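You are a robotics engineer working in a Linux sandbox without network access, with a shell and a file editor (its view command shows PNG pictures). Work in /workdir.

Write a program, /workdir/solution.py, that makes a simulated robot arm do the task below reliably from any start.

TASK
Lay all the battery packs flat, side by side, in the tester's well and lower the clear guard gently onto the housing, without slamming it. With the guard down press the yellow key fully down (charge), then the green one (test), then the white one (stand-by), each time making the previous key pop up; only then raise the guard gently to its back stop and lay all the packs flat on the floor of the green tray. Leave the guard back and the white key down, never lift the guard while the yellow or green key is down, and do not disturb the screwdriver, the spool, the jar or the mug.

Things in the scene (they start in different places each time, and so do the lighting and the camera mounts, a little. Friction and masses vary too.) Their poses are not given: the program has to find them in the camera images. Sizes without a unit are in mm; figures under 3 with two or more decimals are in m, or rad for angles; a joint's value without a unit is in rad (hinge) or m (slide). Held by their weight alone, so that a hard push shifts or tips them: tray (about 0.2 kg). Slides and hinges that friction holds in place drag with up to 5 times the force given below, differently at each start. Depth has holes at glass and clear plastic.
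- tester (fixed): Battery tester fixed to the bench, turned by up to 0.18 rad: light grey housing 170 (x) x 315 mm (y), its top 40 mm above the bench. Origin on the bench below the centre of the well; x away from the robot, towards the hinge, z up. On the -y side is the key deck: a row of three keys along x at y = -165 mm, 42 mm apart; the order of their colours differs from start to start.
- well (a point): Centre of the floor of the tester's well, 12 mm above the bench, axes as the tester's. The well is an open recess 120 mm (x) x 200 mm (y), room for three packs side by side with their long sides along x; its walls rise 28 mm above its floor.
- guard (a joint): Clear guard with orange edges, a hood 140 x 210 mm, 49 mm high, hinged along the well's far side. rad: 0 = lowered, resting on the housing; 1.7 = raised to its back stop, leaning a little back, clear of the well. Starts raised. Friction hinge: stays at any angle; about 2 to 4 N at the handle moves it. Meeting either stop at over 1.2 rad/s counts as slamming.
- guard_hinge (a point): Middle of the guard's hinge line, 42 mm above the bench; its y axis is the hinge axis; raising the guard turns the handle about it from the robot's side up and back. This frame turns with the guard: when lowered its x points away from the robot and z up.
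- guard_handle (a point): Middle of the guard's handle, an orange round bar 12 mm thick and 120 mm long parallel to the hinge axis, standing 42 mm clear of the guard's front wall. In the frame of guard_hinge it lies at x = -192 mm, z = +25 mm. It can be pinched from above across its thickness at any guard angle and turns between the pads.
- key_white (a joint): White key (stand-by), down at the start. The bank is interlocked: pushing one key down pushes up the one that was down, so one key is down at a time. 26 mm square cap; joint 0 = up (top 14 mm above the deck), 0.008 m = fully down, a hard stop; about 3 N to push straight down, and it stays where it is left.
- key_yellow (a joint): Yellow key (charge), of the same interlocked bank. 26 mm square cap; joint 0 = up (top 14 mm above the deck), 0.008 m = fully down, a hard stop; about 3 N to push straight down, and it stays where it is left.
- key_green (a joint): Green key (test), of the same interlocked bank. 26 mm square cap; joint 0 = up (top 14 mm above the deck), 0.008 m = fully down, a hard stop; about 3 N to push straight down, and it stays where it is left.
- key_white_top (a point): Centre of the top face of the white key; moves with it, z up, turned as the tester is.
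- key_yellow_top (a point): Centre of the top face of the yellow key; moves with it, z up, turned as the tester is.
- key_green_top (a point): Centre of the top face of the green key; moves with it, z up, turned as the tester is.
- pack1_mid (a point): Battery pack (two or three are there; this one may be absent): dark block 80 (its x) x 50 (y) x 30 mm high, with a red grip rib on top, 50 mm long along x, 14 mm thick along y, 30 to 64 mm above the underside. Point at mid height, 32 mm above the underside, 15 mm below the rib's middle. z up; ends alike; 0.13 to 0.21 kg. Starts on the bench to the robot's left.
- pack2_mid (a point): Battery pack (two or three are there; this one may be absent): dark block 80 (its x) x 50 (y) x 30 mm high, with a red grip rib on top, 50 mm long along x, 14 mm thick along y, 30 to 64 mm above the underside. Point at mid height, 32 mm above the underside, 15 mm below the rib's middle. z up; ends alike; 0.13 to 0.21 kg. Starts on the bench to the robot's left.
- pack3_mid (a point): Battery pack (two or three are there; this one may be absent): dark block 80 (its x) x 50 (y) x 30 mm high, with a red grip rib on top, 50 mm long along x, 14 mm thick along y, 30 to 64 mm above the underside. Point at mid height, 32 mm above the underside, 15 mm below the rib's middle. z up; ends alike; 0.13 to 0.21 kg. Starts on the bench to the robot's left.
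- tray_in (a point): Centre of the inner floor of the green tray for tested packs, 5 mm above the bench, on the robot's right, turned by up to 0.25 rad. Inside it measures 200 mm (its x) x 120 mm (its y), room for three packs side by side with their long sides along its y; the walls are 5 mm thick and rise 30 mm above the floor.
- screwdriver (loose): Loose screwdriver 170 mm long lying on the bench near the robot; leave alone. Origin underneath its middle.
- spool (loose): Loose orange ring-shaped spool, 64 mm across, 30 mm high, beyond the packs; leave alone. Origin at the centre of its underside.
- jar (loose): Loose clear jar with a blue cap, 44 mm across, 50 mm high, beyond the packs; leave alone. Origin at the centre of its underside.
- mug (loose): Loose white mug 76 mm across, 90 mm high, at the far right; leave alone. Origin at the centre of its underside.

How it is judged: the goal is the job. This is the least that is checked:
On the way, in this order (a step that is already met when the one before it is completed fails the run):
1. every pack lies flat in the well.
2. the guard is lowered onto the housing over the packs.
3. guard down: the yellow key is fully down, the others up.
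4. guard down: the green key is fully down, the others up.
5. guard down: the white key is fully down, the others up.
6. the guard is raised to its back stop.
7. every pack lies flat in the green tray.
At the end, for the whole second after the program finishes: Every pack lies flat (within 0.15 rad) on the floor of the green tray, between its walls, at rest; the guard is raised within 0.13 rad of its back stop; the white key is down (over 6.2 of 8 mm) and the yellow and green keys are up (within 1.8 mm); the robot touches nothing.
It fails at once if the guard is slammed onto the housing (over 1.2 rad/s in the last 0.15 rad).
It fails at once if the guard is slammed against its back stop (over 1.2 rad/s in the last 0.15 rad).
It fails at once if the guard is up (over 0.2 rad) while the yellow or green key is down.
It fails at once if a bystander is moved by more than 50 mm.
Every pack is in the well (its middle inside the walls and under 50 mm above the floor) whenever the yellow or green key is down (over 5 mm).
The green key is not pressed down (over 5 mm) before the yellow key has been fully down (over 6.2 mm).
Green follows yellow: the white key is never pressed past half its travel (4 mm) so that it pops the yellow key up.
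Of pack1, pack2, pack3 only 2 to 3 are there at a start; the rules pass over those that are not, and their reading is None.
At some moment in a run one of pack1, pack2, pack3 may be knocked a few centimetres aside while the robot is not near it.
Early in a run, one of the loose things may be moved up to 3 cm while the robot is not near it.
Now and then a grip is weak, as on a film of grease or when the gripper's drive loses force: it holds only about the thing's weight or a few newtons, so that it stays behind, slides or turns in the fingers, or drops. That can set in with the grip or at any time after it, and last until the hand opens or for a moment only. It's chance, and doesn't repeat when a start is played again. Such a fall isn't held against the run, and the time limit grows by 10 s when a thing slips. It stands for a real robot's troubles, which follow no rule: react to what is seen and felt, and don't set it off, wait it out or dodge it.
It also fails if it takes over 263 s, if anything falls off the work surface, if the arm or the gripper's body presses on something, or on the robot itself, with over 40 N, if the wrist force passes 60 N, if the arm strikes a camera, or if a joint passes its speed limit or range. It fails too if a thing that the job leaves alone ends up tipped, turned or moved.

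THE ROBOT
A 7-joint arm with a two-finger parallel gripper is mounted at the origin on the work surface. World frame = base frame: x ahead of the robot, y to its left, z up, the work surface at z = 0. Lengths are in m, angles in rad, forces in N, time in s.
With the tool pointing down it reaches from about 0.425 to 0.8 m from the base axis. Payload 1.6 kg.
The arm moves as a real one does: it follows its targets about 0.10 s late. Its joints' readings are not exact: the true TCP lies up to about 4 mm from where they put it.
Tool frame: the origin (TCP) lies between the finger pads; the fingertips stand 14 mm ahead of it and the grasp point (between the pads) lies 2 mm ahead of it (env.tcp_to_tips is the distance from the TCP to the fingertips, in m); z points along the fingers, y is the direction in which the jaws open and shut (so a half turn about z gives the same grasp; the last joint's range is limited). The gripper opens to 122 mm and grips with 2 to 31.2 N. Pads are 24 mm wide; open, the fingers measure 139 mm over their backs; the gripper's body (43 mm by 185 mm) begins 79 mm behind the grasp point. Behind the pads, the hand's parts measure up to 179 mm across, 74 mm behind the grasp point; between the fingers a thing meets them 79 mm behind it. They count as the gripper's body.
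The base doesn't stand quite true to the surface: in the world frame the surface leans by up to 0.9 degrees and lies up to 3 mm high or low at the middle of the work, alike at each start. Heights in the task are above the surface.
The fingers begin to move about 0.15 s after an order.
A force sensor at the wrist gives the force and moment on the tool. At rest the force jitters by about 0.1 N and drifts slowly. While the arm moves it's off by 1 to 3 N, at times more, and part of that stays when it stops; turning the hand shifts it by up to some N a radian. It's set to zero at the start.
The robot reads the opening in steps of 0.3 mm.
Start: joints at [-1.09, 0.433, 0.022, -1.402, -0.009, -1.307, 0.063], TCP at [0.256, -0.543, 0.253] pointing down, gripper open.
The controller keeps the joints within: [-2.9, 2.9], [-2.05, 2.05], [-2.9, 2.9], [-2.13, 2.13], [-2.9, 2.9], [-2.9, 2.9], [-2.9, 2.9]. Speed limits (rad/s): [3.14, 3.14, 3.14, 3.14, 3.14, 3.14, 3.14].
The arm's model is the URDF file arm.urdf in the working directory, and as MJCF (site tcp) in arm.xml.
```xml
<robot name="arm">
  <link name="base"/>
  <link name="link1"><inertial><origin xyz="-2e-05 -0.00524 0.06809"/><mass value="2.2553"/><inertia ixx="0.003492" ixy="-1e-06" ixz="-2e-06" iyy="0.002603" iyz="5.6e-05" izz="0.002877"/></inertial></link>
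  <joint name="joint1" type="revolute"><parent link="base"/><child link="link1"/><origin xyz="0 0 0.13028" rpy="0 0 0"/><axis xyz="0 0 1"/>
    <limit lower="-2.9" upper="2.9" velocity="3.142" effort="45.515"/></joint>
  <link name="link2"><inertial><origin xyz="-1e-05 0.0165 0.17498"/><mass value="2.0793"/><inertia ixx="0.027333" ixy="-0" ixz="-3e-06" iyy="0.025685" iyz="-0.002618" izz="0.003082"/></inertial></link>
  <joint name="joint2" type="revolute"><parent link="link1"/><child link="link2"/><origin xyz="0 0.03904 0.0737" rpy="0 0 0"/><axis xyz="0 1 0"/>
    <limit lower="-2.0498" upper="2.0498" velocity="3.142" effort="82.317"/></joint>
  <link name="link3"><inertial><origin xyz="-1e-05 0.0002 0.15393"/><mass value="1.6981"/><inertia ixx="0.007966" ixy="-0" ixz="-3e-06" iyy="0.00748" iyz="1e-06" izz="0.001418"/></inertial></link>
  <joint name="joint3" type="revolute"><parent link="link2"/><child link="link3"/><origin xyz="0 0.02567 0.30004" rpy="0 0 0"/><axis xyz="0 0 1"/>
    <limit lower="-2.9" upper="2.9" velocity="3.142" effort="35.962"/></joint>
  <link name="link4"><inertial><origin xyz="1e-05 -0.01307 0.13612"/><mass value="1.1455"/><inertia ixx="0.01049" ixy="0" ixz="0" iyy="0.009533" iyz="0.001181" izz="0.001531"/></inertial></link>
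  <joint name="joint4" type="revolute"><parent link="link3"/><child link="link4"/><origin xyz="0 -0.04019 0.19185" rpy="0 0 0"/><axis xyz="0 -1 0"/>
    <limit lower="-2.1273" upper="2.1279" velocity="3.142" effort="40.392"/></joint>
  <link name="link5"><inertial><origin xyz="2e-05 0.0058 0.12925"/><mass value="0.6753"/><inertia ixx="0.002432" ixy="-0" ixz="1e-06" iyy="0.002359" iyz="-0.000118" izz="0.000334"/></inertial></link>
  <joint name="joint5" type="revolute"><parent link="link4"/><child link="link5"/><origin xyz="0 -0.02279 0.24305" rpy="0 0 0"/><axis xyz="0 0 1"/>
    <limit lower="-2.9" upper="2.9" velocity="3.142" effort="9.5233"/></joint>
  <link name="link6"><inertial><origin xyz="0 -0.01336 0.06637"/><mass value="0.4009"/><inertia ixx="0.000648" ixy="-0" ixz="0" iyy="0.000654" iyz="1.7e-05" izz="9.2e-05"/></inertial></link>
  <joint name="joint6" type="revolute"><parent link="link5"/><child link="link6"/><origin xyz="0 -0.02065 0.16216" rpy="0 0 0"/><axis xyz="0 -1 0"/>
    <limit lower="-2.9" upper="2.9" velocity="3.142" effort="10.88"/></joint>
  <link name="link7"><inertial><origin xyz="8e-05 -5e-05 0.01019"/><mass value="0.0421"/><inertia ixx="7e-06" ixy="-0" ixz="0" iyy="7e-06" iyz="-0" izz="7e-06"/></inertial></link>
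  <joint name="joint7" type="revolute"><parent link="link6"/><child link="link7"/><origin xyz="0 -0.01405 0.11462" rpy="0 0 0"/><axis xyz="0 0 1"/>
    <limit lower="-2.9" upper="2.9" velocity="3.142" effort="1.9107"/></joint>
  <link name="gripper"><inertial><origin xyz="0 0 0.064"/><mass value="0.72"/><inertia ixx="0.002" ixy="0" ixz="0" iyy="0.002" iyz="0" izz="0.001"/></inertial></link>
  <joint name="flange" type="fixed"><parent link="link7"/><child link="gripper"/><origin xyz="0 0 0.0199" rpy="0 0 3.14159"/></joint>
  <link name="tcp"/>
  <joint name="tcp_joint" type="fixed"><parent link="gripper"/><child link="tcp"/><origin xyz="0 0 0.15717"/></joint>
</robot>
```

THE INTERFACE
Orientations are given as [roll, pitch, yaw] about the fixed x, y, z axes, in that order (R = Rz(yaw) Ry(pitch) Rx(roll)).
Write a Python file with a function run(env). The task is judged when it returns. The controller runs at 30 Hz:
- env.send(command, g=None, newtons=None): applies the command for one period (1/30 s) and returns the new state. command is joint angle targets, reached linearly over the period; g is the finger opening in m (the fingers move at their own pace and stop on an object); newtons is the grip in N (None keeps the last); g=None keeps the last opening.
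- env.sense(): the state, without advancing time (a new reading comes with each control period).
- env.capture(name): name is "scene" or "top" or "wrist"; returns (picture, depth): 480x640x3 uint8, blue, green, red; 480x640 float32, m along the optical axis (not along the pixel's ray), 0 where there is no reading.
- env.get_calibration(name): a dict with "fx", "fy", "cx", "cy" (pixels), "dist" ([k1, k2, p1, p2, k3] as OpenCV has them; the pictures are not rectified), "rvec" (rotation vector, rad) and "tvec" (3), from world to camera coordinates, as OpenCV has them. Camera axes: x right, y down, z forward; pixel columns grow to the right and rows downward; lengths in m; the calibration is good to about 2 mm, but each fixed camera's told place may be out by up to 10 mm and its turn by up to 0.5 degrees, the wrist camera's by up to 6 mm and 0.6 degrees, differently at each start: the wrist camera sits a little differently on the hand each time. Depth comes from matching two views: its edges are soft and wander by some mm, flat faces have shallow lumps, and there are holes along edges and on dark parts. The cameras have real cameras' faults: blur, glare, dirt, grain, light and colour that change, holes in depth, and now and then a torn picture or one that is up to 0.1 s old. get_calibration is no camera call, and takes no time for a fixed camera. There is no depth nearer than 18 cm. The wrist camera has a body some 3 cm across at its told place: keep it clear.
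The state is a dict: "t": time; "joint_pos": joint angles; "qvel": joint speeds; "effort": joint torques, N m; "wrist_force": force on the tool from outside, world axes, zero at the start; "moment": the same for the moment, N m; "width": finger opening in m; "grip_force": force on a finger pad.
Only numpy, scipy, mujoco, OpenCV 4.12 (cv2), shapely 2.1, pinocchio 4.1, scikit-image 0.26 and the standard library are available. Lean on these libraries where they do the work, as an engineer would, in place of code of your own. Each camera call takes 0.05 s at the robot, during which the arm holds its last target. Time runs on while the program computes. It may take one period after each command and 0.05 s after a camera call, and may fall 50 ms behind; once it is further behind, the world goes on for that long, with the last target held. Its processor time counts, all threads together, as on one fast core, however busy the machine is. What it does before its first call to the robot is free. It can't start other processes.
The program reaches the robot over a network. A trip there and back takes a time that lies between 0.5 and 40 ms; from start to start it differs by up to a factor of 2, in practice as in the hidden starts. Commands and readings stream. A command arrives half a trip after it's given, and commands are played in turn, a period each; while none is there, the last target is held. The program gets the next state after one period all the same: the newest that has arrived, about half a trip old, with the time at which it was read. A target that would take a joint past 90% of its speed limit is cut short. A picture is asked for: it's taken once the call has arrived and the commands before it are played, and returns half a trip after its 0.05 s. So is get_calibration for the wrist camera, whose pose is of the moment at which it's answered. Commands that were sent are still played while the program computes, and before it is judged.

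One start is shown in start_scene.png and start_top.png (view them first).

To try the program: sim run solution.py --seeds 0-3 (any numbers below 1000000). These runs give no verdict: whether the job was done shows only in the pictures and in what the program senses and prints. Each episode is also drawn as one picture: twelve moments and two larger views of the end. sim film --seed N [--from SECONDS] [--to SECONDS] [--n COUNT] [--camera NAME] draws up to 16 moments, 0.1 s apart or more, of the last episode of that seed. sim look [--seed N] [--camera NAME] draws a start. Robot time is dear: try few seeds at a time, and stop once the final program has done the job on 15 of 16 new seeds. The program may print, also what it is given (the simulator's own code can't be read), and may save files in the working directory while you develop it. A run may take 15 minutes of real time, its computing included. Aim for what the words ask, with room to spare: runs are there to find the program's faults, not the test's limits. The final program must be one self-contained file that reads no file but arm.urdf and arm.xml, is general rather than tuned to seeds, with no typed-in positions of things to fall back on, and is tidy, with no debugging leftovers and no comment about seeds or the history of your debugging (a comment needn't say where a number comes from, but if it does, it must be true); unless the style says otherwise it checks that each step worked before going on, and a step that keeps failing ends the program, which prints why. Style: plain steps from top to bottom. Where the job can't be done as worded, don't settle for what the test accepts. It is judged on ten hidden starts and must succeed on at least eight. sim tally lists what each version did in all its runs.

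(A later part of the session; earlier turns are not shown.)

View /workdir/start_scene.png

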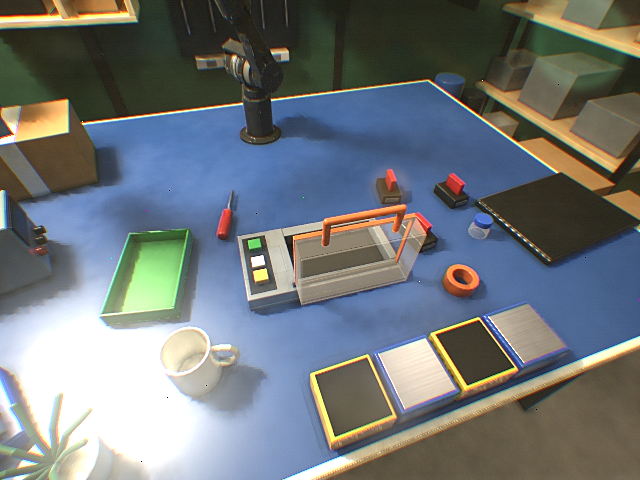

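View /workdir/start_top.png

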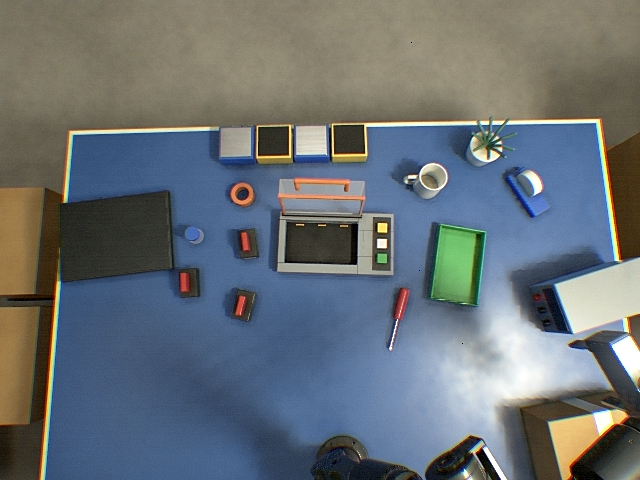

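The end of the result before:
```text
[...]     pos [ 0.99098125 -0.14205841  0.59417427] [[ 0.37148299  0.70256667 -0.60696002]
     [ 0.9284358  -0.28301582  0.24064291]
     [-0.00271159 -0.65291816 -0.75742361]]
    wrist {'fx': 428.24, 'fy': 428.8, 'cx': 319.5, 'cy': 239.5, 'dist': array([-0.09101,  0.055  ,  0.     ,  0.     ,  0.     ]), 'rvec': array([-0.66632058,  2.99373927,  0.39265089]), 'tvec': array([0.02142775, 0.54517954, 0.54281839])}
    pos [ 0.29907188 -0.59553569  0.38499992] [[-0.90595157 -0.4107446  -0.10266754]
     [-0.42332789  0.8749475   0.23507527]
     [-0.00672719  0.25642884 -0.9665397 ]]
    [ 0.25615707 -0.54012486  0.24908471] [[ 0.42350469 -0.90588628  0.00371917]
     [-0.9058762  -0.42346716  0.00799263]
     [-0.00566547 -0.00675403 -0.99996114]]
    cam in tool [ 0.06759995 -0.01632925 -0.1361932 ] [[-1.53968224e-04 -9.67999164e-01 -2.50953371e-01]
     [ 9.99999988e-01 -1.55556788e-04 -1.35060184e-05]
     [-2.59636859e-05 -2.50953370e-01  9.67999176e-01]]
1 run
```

```bash
cd /workdir; cat > probe1.py <<'E'
import numpy as np, pickle, cv2, mujoco, time, os
from scipy.spatial.transform import Rotation as Rot, Slerp
m=mujoco.MjModel.from_xml_path('arm.xml'); d=mujoco.MjData(m)
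def fk(q):
    d.qpos[:]=q; mujoco.mj_kinematics(m,d); return d.site_xpos[0].copy(), d.site_xmat[0].reshape(3,3).copy()
def ik(p,R,q):
    q=q.copy(); J=np.zeros((6,7))
    for i in range(20):
        p0,R0=fk(q); mujoco.mj_comPos(m,d); mujoco.mj_jacSite(m,d,J[:3],J[3:],0)
        e=np.r_[p-p0,cv2.Rodrigues(R@R0.T)[0].ravel()]
        if np.abs(e).max()<1e-5: break
        A=J[:,[0,1,3,4,5,6]]
        q[[0,1,3,4,5,6]]+=np.linalg.solve(A.T@A+1e-5*np.eye(6),A.T@e)
    return q
def down(yaw,lean=0): return Rot.from_euler('ZYX',[yaw,-lean,np.pi]).as_matrix()
def run(env):
    s=env.sense(); q=s['joint_pos'].copy(); out=[]; log=[]
    def cap(n):
        im,dp=env.capture(n); c=env.get_calibration(n); out.append(dict(n=n,im=im,dp=dp,c=c,q=env.sense()['joint_pos'].copy(),qc=q.copy()))
    def move(p,R,T,g=None):
        nonlocal q
        p0,R0=fk(q); sl=Slerp([0,1],Rot.from_matrix([R0,R])); n=int(T*30)
        for i in range(1,n+1):
            u=i/n; u=u**3*(10-15*u+6*u*u)
            q=ik(p0+(np.array(p)-p0)*u,sl(u).as_matrix(),q); s=env.send(q,g); log.append((q.copy(),s))
        for i in range(12): s=env.send(q,g); log.append((q.copy(),s))
        print(np.round(q,2),np.round((fk(s['joint_pos'])[0]-p)*1000,2),np.round(s['wrist_force'],2))
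    for i in range(3): cap('top')
    cap('scene')
    move([0.5,-0.33,0.25],down(0,0.1),2); cap('wrist')
    move([0.53,-0.13,0.2],down(0,0.1),1.5); cap('wrist')
    move([0.53,-0.13,0.2],down(-1.5,0.0),1.8); cap('wrist')
    move([0.53,-0.1,0.28],down(1.2,0.0),2.5); cap('wrist')
    move([0.53,0.0,0.28],down(0,0.15),1.5); cap('wrist');cap('top');cap('scene')
    move([0.47,0.27,0.25],down(0,0.1),1.5); cap('wrist')
    move([0.45,0.25,0.15],down(0,0.1),1.5,0.04); cap('wrist')
    k=len(os.listdir('data'))
    pickle.dump((out,log),open(f'data/p1_{int(abs(s["joint_pos"][0])*1e6)}.pkl','wb'))
E
sim run probe1.py --seeds 2,5,6; ls data pics
```

```text
seed 2: ran (17.08 s)
  peaks (forces smoothed over 0.04 s; joint_speed as a share of its limit): {'wrist_N': 1.19, 'joint_speed': 0.64}
  printed:
    [-0.57  0.39  0.03 -1.48  0.05 -1.19 -0.56] [-2.04 -2.93 -0.15] [-0.15  1.19 -0.12]
    [-0.21  0.31  0.03 -1.72  0.01 -1.01 -0.19] [-0.48 -2.2  -0.01] [0.19 1.25 0.21]
    [-0.2   0.37  0.03 -1.64 -0.01 -1.13  1.33] [ 0.5  -0.16  0.01] [ 0.4  -0.6   0.13]
    [-0.14  0.3   0.03 -1.53 -0.01 -1.32 -1.32] [-0.04 -0.12 -0.1 ] [-1.11  1.15  0.11]
    [ 0.05  0.2   0.03 -1.67 -0.02 -1.13  0.08] [-0.12 -1.49  0.96] [0.31 1.18 0.46]
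    [ 0.59  0.27  0.03 -1.65 -0.07 -1.14  0.64] [ 1.78 -3.58 -0.01] [0.45 0.6  0.03]
    [ 0.58  0.32  0.03 -1.87 -0.08 -0.88  0.66] [ 0.21 -0.23  0.13] [-0.01  1.    0.35]
seed 5: ran (17.1 s)
  peaks (forces smoothed over 0.04 s; joint_speed as a share of its limit): {'wrist_N': 1.18, 'joint_speed': 0.64}
  printed:
    [-0.57  0.39  0.03 -1.48  0.05 -1.19 -0.56] [-2.05 -2.93 -0.15] [-1.25 -1.57  0.11]
    [-0.21  0.31  0.03 -1.72  0.01 -1.01 -0.19] [-0.47 -2.13 -0.02] [-1.08 -1.42 -0.1 ]
    [-0.2   0.37  0.03 -1.64 -0.01 -1.13  1.33] [ 0.52 -0.12  0.01] [ 1.06 -0.29  0.04]
    [-0.14  0.3   0.03 -1.53 -0.01 -1.32 -1.32] [-0.03 -0.07 -0.11] [ 0.13 -3.44  0.12]
    [ 0.05  0.2   0.03 -1.67 -0.02 -1.13  0.08] [-0.12 -1.46  0.95] [-1.65 -1.52 -0.48]
    [ 0.59  0.27  0.03 -1.65 -0.07 -1.14  0.64] [ 1.83 -3.74 -0.02] [-1.14 -2.28 -0.49]
    [ 0.58  0.32  0.03 -1.87 -0.08 -0.88  0.66] [ 0.2  -0.23  0.12] [-1.26 -1.55 -0.55]
seed 6: ran (17.08 s)
  peaks (forces smoothed over 0.04 s; joint_speed as a share of its limit): {'wrist_N': 1.19, 'joint_speed': 0.64}
  printed:
    [-0.57  0.39  0.03 -1.48  0.05 -1.19 -0.56] [-2.05 -2.94 -0.15] [-2.4  -0.27  0.21]
    [-0.21  0.31  0.03 -1.72  0.01 -1.01 -0.19] [-0.48 -2.2  -0.01] [-2.85 -0.79 -0.18]
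    [-0.2   0.37  0.03 -1.64 -0.01 -1.13  1.33] [ 0.5  -0.16  0.02] [ 0.74 -0.44  0.03]
    [-0.14  0.3   0.03 -1.53 -0.01 -1.32 -1.32] [-0.05 -0.12 -0.1 ] [-3.3  -3.47 -0.  ]
    [ 0.05  0.2   0.03 -1.67 -0.02 -1.13  0.08] [-0.13 -1.5   0.95] [-1.84 -0.29  0.34]
    [ 0.59  0.27  0.03 -1.65 -0.07 -1.14  0.64] [ 1.78 -3.57 -0.01] [-2.78 -0.95  0.54]
    [ 0.58  0.32  0.03 -1.87 -0.08 -0.88  0.66] [ 0.21 -0.23  0.12] [-2.34 -0.39  0.06]
seed 2 drawn, picture: /workdir/pics/film_4_2.png
seed 5 drawn, picture: /workdir/pics/film_4_5.png
seed 6 drawn, picture: /workdir/pics/film_4_6.png
3 run
data:
p0.pkl
p1_1093491.pkl
p1_1093496.pkl
p1_1093505.pkl

pics:
film_4_2.png
film_4_5.png
film_4_6.png
look_1.png
look_2.png
look_3.png
look_4.png
look_5.png
look_6.png
look_7.png
```

```bash
cd /workdir; cat > v.py <<'E'
import pickle,cv2,numpy as np,glob,sys
for k,f in enumerate(sorted(glob.glob('data/p1_*'))):
    out,log=pickle.load(open(f,'rb'))
    W=[o for o in out if o['n']=='wrist']
    W=[W[i] for i in (0,1,2,4,5,6)]
    def hz(o):
        c=o['c'];R=cv2.Rodrigues(np.array(c['rvec']))[0];t=np.array(c['tvec'])
        u,v=np.meshgrid(np.arange(640.),np.arange(480.))
        K=np.array([[c['fx'],0,c['cx']],[0,c['fy'],c['cy']],[0,0,1]])
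        xy=cv2.undistortPoints(np.stack([u,v],-1).reshape(-1,1,2),K,c['dist']).reshape(480,640,2)
        P=(np.dstack([xy,np.ones((480,640))])*o['dp'][...,None]-t)@R
        im=cv2.applyColorMap(np.clip((P[...,2]+0.01)/0.09*255,0,255).astype(np.uint8),cv2.COLORMAP_TURBO); im[o['dp']==0]=0
        return im
    cv2.imwrite(f'm{k}.png',np.vstack([np.hstack([o['im'] for o in W[:3]]),np.hstack([hz(o) for o in W[:3]]),np.hstack([o['im'] for o in W[3:]]),np.hstack([hz(o) for o in W[3:]])]))
    cv2.imwrite(f't{k}.png',np.vstack([np.hstack([out[i]['im'] for i in (0,3,9)]),np.hstack([hz(out[i]) for i in (0,3,9)])]))
import matplotlib
E
python v.py
```

View /workdir/m0.png

View /workdir/t0.png

```text
Traceback (most recent call last):
  File "/workdir/v.py", line 16, in <module>
    import matplotlib
ModuleNotFoundError: No module named 'matplotlib'
```

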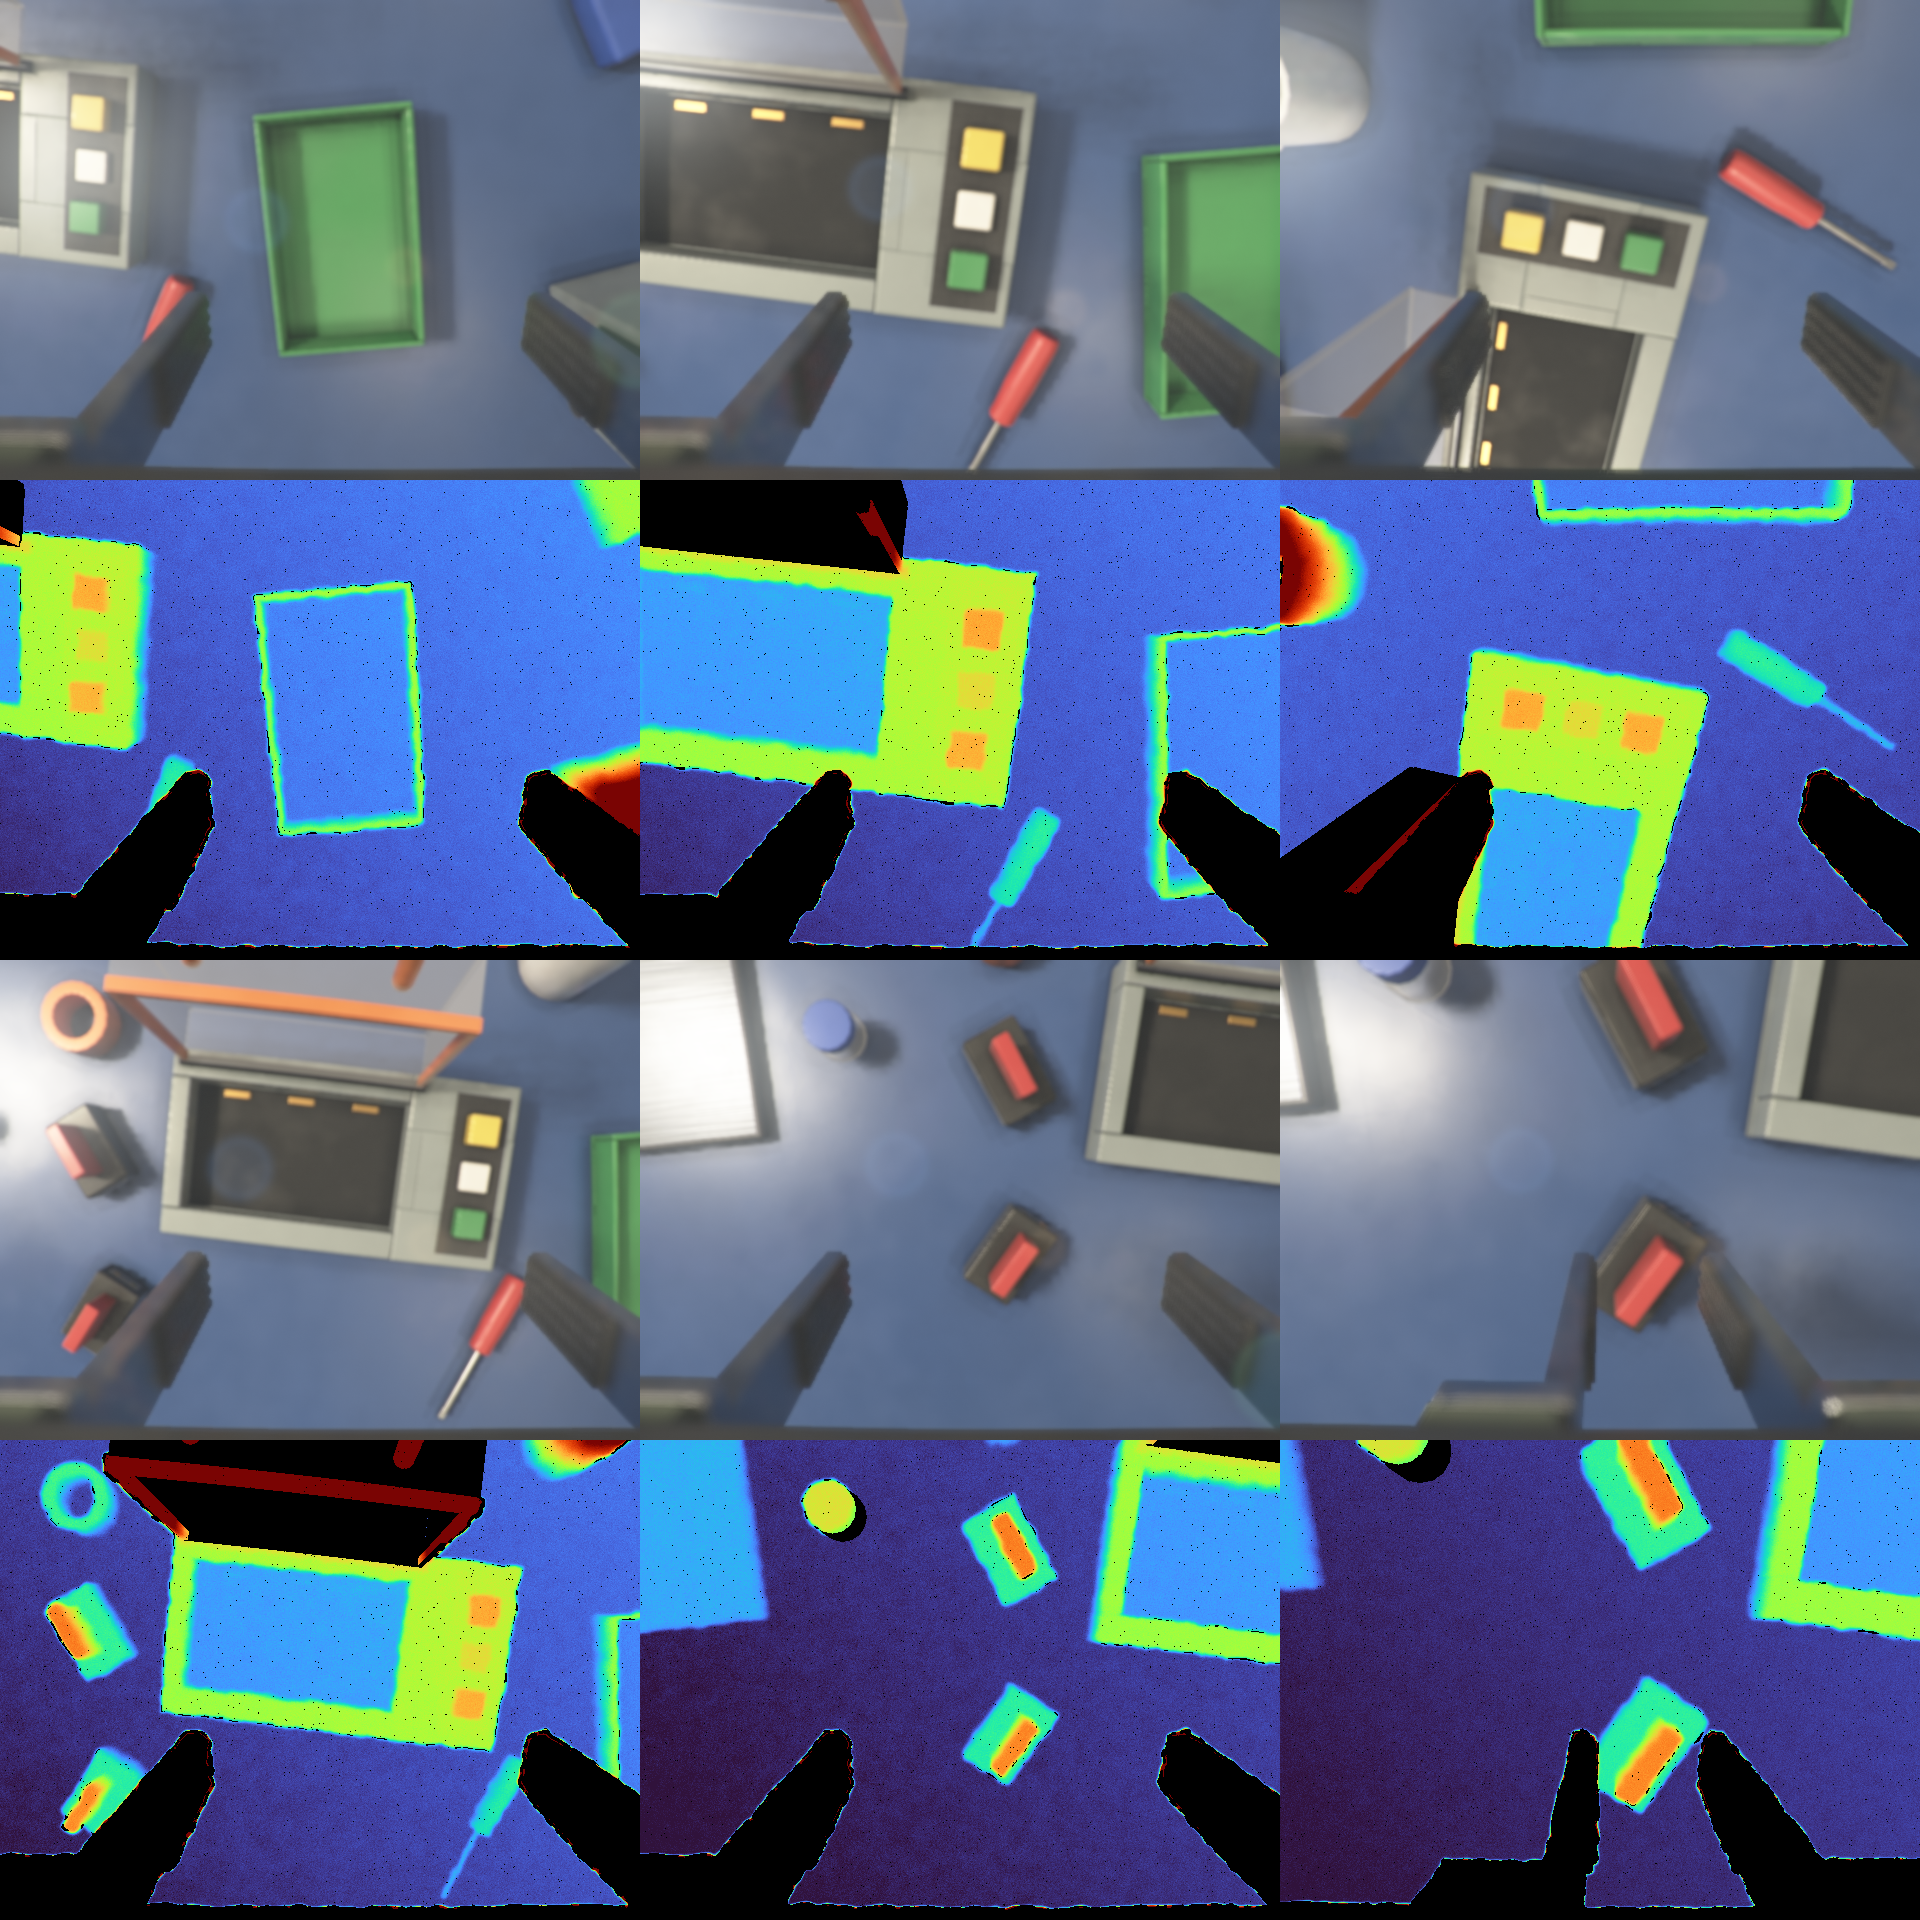

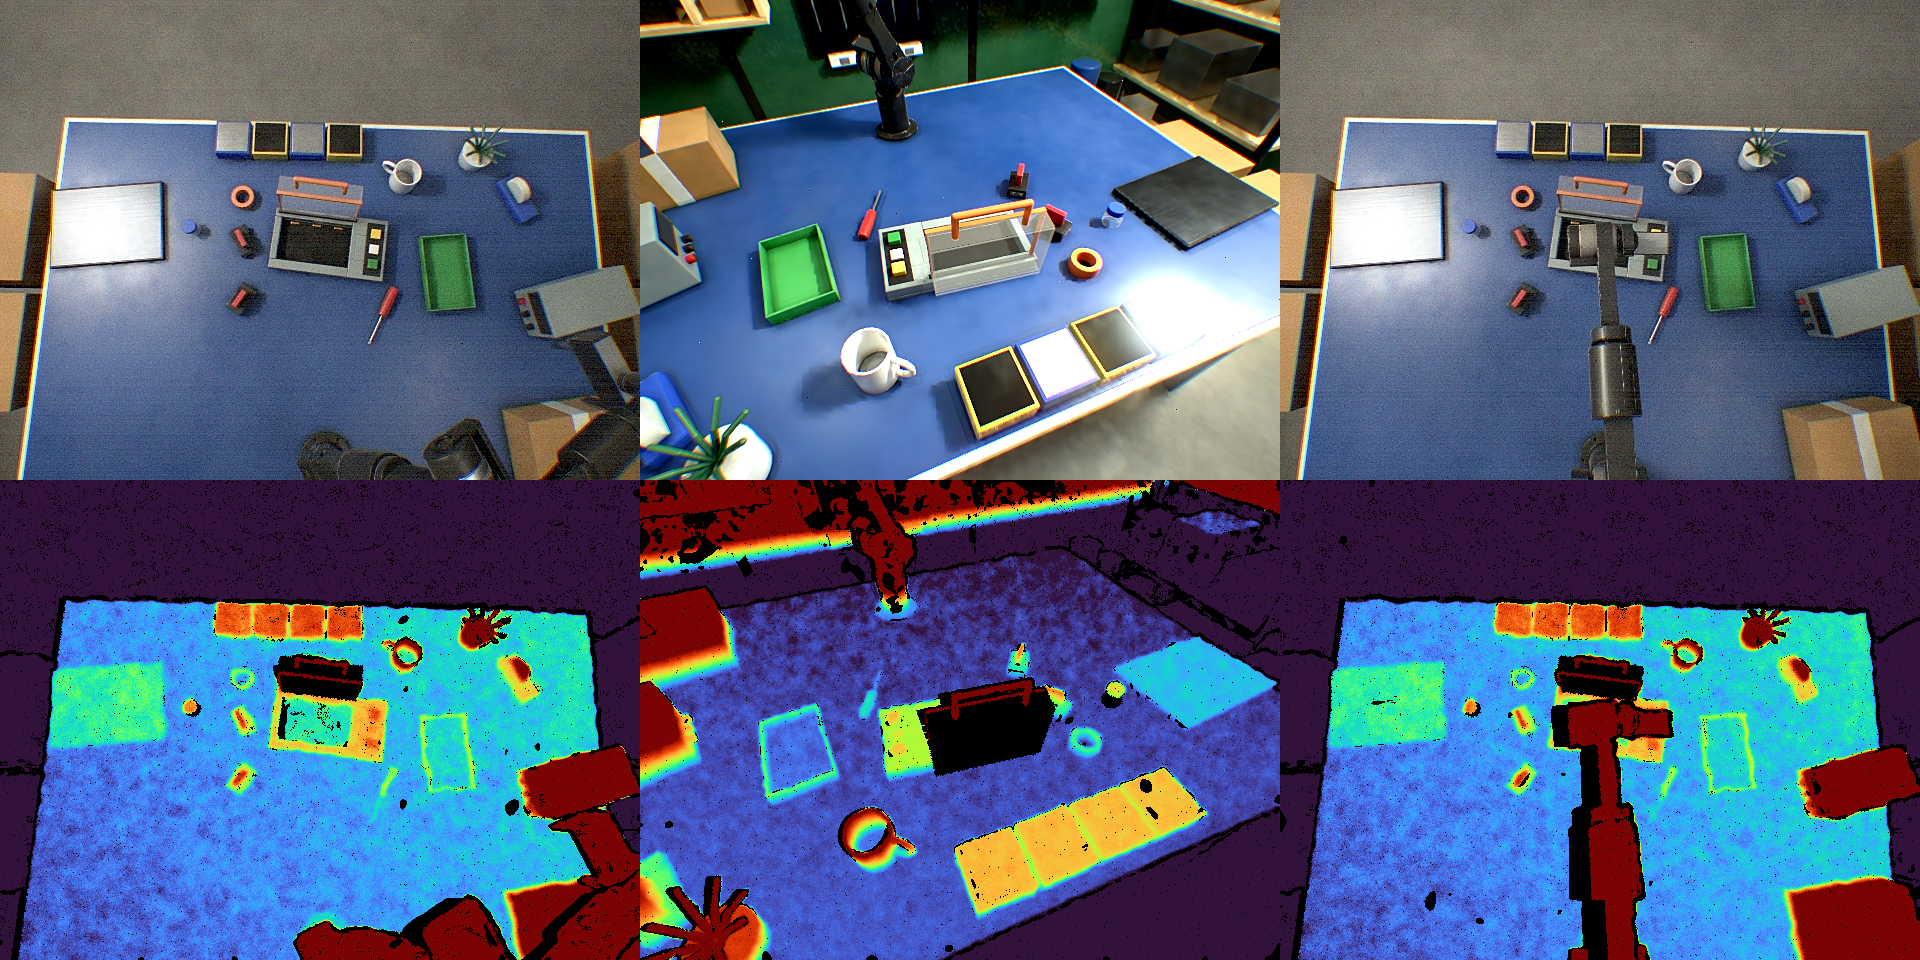

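View /workdir/m2.png

```bash
cd /workdir; cat > a.py <<'E'
import pickle,cv2,numpy as np,glob,sys
from probe1 import fk
np.set_printoptions(precision=4,suppress=True,linewidth=200)
for k,f in enumerate(sorted(glob.glob('data/p1_*'))):
    out,log=pickle.load(open(f,'rb'))
    for o in out:
        c=o['c'];R=cv2.Rodrigues(np.array(c['rvec']))[0];t=np.array(c['tvec'])
        u,v=np.meshgrid(np.arange(640.),np.arange(480.))
        K=np.array([[c['fx'],0,c['cx']],[0,c['fy'],c['cy']],[0,0,1]])
        xy=cv2.undistortPoints(np.stack([u,v],-1).reshape(-1,1,2),K,c['dist']).reshape(480,640,2)
        P=((np.dstack([xy,np.ones((480,640))])*o['dp'][...,None]-t)@R)[o['dp']>0]
        P=P[(abs(P[:,2])<.03)&(P[:,0]>.2)&(P[:,0]<.8)&(abs(P[:,1])<.5)]
        A=np.c_[P[:,0]-.55,P[:,1],np.ones(len(P))]; w=np.array([0,0,np.median(P[:,2])])
        for th in (.01,.006,.004,.002,.002):
            i=abs(A@w-P[:,2])<th; w=np.linalg.lstsq(A[i],P[i,2],rcond=None)[0]
        p,Rt=fk(o['q'])
        print(o['n'],w,np.std((A@w-P[:,2])[i]).round(4), Rt.T@(-R.T@t-p), cv2.Rodrigues(Rt.T@R.T)[0].ravel())
for i in range(30,110,2): print(round(log[i][1]['t'],2),(log[i][1]['joint_pos']-log[i][0])*1000, log[i][1]['wrist_force'].round(1))
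print([round(l[1]['width'],4) for l in log[-57:-20]])
E
python a.py
```

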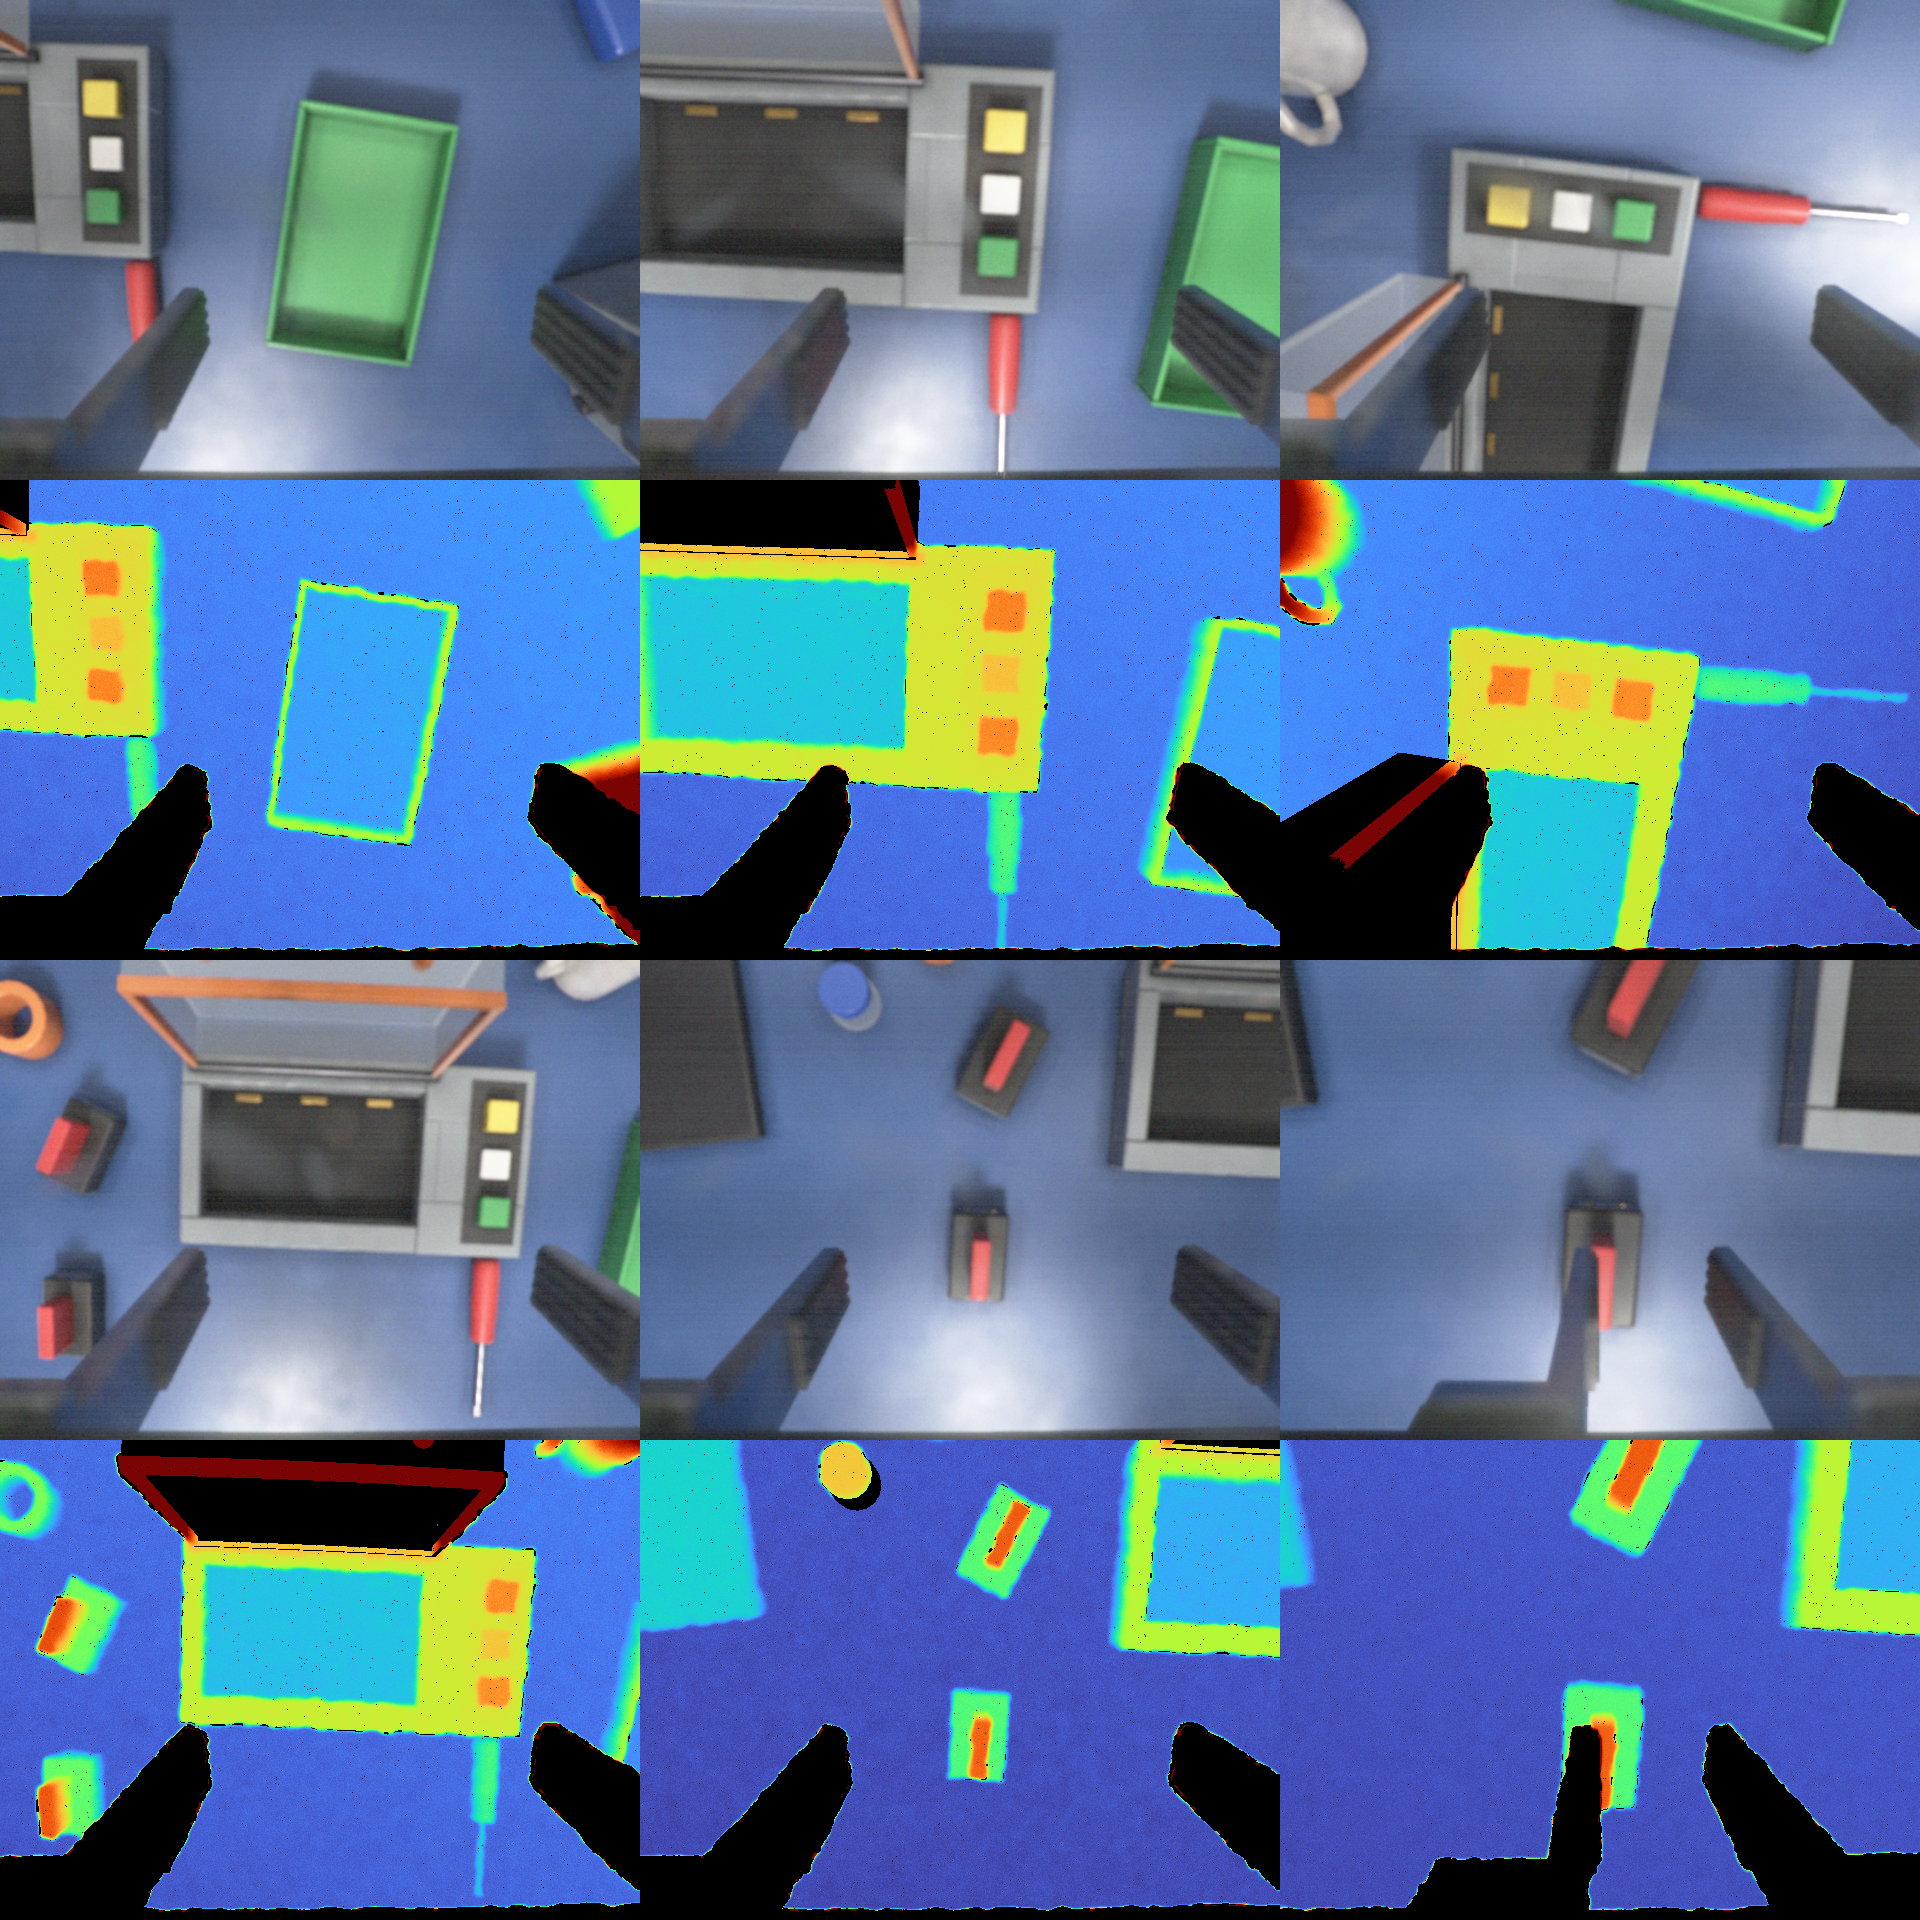

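```text
top [ 0.0091 -0.0096  0.0106] 0.0011 [-0.4977 -0.3618 -0.9651] [0.1687 0.083  0.4182]
top [ 0.0095 -0.0094  0.0106] 0.0011 [-0.4978 -0.3618 -0.965 ] [0.1687 0.083  0.4182]
top [ 0.0096 -0.0092  0.0106] 0.0011 [-0.4977 -0.3618 -0.965 ] [0.1687 0.0829 0.4182]
scene [ 0.0049 -0.0024 -0.0034] 0.001 [-0.0518 -0.8567 -0.3207] [ 0.3167 -0.8464 -2.2147]
wrist [ 0.0111 -0.0154 -0.0041] 0.0008 [ 0.0676 -0.0163 -0.1361] [-0.1994 -0.1993  1.5618]
wrist [ 0.0113 -0.0129 -0.0029] 0.0007 [ 0.0676 -0.0163 -0.1361] [-0.1994 -0.1993  1.5618]
wrist [ 0.0055 -0.0093 -0.0025] 0.0007 [ 0.0676 -0.0163 -0.1361] [-0.1994 -0.1993  1.5618]
wrist [ 0.0151 -0.01   -0.0023] 0.0008 [ 0.0676 -0.0163 -0.1361] [-0.1994 -0.1993  1.5618]
wrist [ 0.0103 -0.0115 -0.0028] 0.0008 [ 0.0677 -0.0164 -0.1361] [-0.1994 -0.1992  1.5617]
top [ 0.0088 -0.01    0.0105] 0.0011 [-0.0178 -0.058  -0.952 ] [0.0008 0.0534 1.5443]
scene [ 0.0049 -0.0027 -0.0035] 0.001 [ 0.5188  0.1281 -0.2197] [ 0.7022 -0.5818 -1.116 ]
wrist [ 0.0074 -0.0083 -0.0035] 0.0008 [ 0.0676 -0.0163 -0.1361] [-0.1994 -0.1993  1.5618]
wrist [ 0.0078 -0.0094 -0.0032] 0.0007 [ 0.0676 -0.0163 -0.1361] [-0.1994 -0.1993  1.5618]
top [ 0.0042 -0.011  -0.0048] 0.0011 [-0.4946 -0.3571 -0.9458] [0.1621 0.0742 0.4518]
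top [ 0.0046 -0.0109 -0.0047] 0.0011 [-0.4945 -0.3571 -0.9458] [0.1621 0.0742 0.4518]
top [ 0.0039 -0.0111 -0.0048] 0.0011 [-0.4945 -0.3571 -0.9458] [0.1621 0.0741 0.4518]
scene [ 0.0015 -0.0146  0.0027] 0.001 [-0.0387 -0.8398 -0.3234] [ 0.3586 -0.8309 -2.1869]
wrist [ 0.0114 -0.0113 -0.0036] 0.0008 [ 0.0676 -0.0163 -0.1361] [-0.1994 -0.1993  1.5618]
wrist [0.0217 0.0126 0.0019] 0.0011 [ 0.0676 -0.0163 -0.1361] [-0.1994 -0.1993  1.5618]
wrist [ 0.0094 -0.0092 -0.0041] 0.0008 [ 0.0676 -0.0163 -0.1361] [-0.1994 -0.1993  1.5618]
wrist [ 0.0117 -0.0082 -0.0037] 0.0008 [ 0.0676 -0.0163 -0.1361] [-0.1994 -0.1993  1.5617]
wrist [ 0.0106 -0.0076 -0.0032] 0.0008 [ 0.0676 -0.0163 -0.1361] [-0.1994 -0.1993  1.5618]
top [ 0.0037 -0.0113 -0.0048] 0.0011 [-0.0235 -0.0532 -0.9333] [-0.0023  0.0431  1.5782]
scene [ 0.0013 -0.0146  0.0027] 0.001 [ 0.5096  0.1473 -0.2237] [ 0.7249 -0.5538 -1.0859]
wrist [ 0.0078 -0.0042 -0.0053] 0.0008 [ 0.0676 -0.0163 -0.1361] [-0.1994 -0.1993  1.5618]
wrist [ 0.008  -0.0055 -0.005 ] 0.0007 [ 0.0676 -0.0163 -0.1361] [-0.1994 -0.1993  1.5618]
top [ 0.0065 -0.0177 -0.0011] 0.0011 [-0.4613 -0.3696 -0.9516] [0.1535 0.058  0.4202]
top [ 0.0061 -0.0176 -0.0012] 0.0011 [-0.4613 -0.3696 -0.9516] [0.1535 0.0581 0.4202]
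top [ 0.0069 -0.0179 -0.001 ] 0.0011 [-0.4612 -0.3696 -0.9516] [0.1535 0.0579 0.4202]
scene [ 0.0084 -0.0103  0.0036] 0.001 [-0.0478 -0.8378 -0.3311] [ 0.3576 -0.8282 -2.1664]
wrist [ 0.0079 -0.008   0.0026] 0.0008 [ 0.0676 -0.0163 -0.1361] [-0.1994 -0.1993  1.5618]
wrist [ 0.008  -0.0058  0.0025] 0.0007 [ 0.0676 -0.0163 -0.1361] [-0.1995 -0.1994  1.5617]
wrist [ 0.0132 -0.0054  0.0023] 0.0007 [ 0.0676 -0.0163 -0.1361] [-0.1994 -0.1993  1.5618]
wrist [ 0.0067 -0.01    0.0015] 0.0008 [ 0.0676 -0.0163 -0.1361] [-0.1994 -0.1993  1.5618]
wrist [ 0.0071 -0.0046  0.0016] 0.0008 [ 0.0676 -0.0163 -0.1361] [-0.1994 -0.1993  1.5618]
top [ 0.0065 -0.0174 -0.001 ] 0.0011 [ 0.0026 -0.0285 -0.9351] [0.0011 0.0214 1.5477]
scene [ 0.0081 -0.0103  0.0036] 0.001 [ 0.5051  0.1399 -0.2321] [ 0.7229 -0.554  -1.065 ]
wrist [ 0.0042 -0.0011 -0.0013] 0.0008 [ 0.0676 -0.0163 -0.1361] [-0.1994 -0.1993  1.5618]
wrist [ 0.0045 -0.0021 -0.0007] 0.0007 [ 0.0676 -0.0163 -0.1361] [-0.1994 -0.1993  1.5618]
1.24 [-42.8522   3.3123  -0.1366   6.1922  -3.4238 -11.2518  49.855 ] [ 2.4 -0.9  0.7]
1.31 [-42.4943   1.4033  -0.0807   3.619   -3.3029 -14.3696  49.8693] [0.7 0.3 0.5]
1.38 [-41.3189  -0.4767  -0.0472   0.922   -3.1366 -14.1141  49.0487] [-0.5 -1.6 -0.6]
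1.44 [-39.2613  -2.1709  -0.0488  -1.3914  -2.9222 -12.9883  47.5159] [-1.7  1.1 -0.7]
1.51 [-36.2014  -4.0324   0.0256  -4.3439  -2.6839 -11.5679  45.1871] [-3.  -2.2  0.7]
1.57 [-31.7208  -6.8842  -0.0144  -8.3852  -2.4159 -10.7241  42.0973] [-1.2 -1.7  2.2]
1.64 [-25.5648  -9.9999  -0.0312 -12.9352  -2.0313 -10.1331  38.3598] [-3.6 -0.1 -0.5]
1.71 [-17.5788 -13.2068   0.0308 -14.8051  -1.7038  -9.212   33.9984] [-4.5  0.2 -0.3]
1.77 [-12.1431 -15.2071   1.6928 -14.2894  -0.5991  -8.1759  27.3937] [-2.7  0.9 -0.4]
1.84 [ -8.6996 -15.37     1.075  -14.187   -1.1237  -7.9674  20.5616] [-3.6 -1.3 -0.8]
1.91 [ -4.8004 -14.4478   1.4382 -12.4937  -0.3631  -6.3351  15.9159] [-2.9  0.1  0.2]
1.98 [ -1.8327 -11.8073   1.5213  -9.4839  -0.084   -4.3856  11.4019] [-2.5 -0.1 -0.6]
2.04 [-0.4647 -8.7374  1.1789 -6.8579 -0.4916 -3.2634  7.2991] [-2.9 -0.4  0. ]
2.11 [ 0.7773 -5.922   1.2942 -4.5689 -0.0898 -2.374   3.7464] [-2.7 -0.2 -0.4]
2.17 [ 1.3694 -3.6555  1.2425 -2.8482 -0.0205 -1.7525  1.184 ] [-2.5 -0.3 -0.5]
2.24 [ 0.9126 -2.1181  1.0862 -1.7419 -0.1627 -1.3411 -0.1037] [-3.  -0.5 -0.3]
2.31 [ 0.0266 -1.1649  1.0997 -1.1158 -0.1367 -1.011  -0.3772] [-2.8 -0.1 -0.1]
2.38 [-1.0992 -0.5794  1.0911 -0.7512 -0.1253 -0.7731 -0.3705] [-2.9 -0.2 -0.6]
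2.44 [-2.4737 -0.2369  1.1065 -0.4899 -0.1394 -0.5928 -0.3712] [-3.  -0.7 -0.2]
2.51 [-4.0789 -0.0315  1.0892 -0.319  -0.1534 -0.4428 -0.3845] [-2.4 -0.9  0.1]
2.58 [-5.889   0.0567  1.0943 -0.2165 -0.1506 -0.3417 -0.3781] [-2.  -0.5  0.3]
2.69 [-6.3917  0.1448  0.2447 -0.0987 -0.2533 -0.3013 -0.1623] [-2.8 -0.3 -0.1]
2.76 [-5.4083  0.533   0.5416  0.7913  0.3845 -0.7524 -1.0755] [-2.6 -0.5 -0.3]
2.83 [-6.4342  1.8231  0.2825  3.892   0.3532 -1.9624 -3.8408] [-2.8 -1.3  0.4]
2.89 [-8.9806  4.3895  0.156  10.0128  0.6376 -4.2212 -7.2831] [-3.4 -1.2 -0.6]
2.96 [-12.2951   8.1079   0.1751  17.5659   1.1187  -5.9746 -11.1374] [-2.8 -1.8  0. ]
3.02 [-16.5047  13.1528   0.1697  21.1295   2.1372  -9.2848 -15.5397] [-3.3 -1.  -0.4]
3.09 [-20.8937  16.0763   0.1762  23.237    2.5273 -12.5132 -20.3159] [-2.   0.2 -0. ]
3.16 [-25.1618  16.0579  -0.1032  25.9323   2.6265 -14.8673 -24.9954] [-2.4  0.9  0.9]
3.23 [-29.2633  14.9316  -0.4332  27.6907   2.8432 -17.0942 -29.5674] [-1.7 -0.4  1.1]
3.29 [-32.755   13.8289  -0.4356  28.914    3.3505 -18.5859 -33.6899] [-3.1 -1.1 -0.6]
3.36 [-35.4417  12.7854  -0.3606  29.0633   3.9222 -19.4637 -37.0023] [-1.2  1.   1. ]
3.42 [-37.1764  11.5086  -0.3236  28.1998   4.3274 -19.6692 -39.2986] [-3.1  0.7  0.8]
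3.49 [-37.6708   9.9602  -0.2612  26.4253   4.6984 -19.2339 -40.3746] [-2.5 -0.5 -0.7]
3.56 [-36.861    8.2893  -0.1889  23.9341   4.9658 -18.2213 -40.1266] [-3.  -2.3 -1.2]
3.62 [-34.7351   6.6606  -0.1515  20.9773   5.0343 -16.713  -38.4687] [-3.4 -0.7  1.2]
3.69 [-31.004    5.1982  -0.1467  17.8022   4.8681 -14.8131 -35.5088] [-4.  -0.3 -0.3]
3.76 [-25.1319   4.0161  -0.1508  14.6163   4.5493 -12.6198 -31.3707] [-2.5 -2.   0.1]
3.83 [-16.709    3.1903  -0.1442  11.5818   4.1103 -10.2851 -26.3212] [-3.  -1.  -0.4]
3.89 [ -7.5899   2.5264   0.9939   8.7714   5.3462  -7.8066 -21.9558] [-1.9  2.1 -0.5]
[0.1218, 0.1218, 0.1218, 0.1218, 0.1211, 0.1176, 0.1127, 0.1068, 0.1005, 0.0942, 0.0879, 0.0813, 0.075, 0.0684, 0.0618, 0.0551, 0.0489, 0.0443, 0.0422, 0.0412, 0.0405, 0.0401, 0.0401, 0.0401, 0.0401, 0.0401, 0.0401, 0.0401, 0.0401, 0.0401, 0.0401, 0.0401, 0.0401, 0.0401, 0.0401, 0.0401, 0.0401]
```

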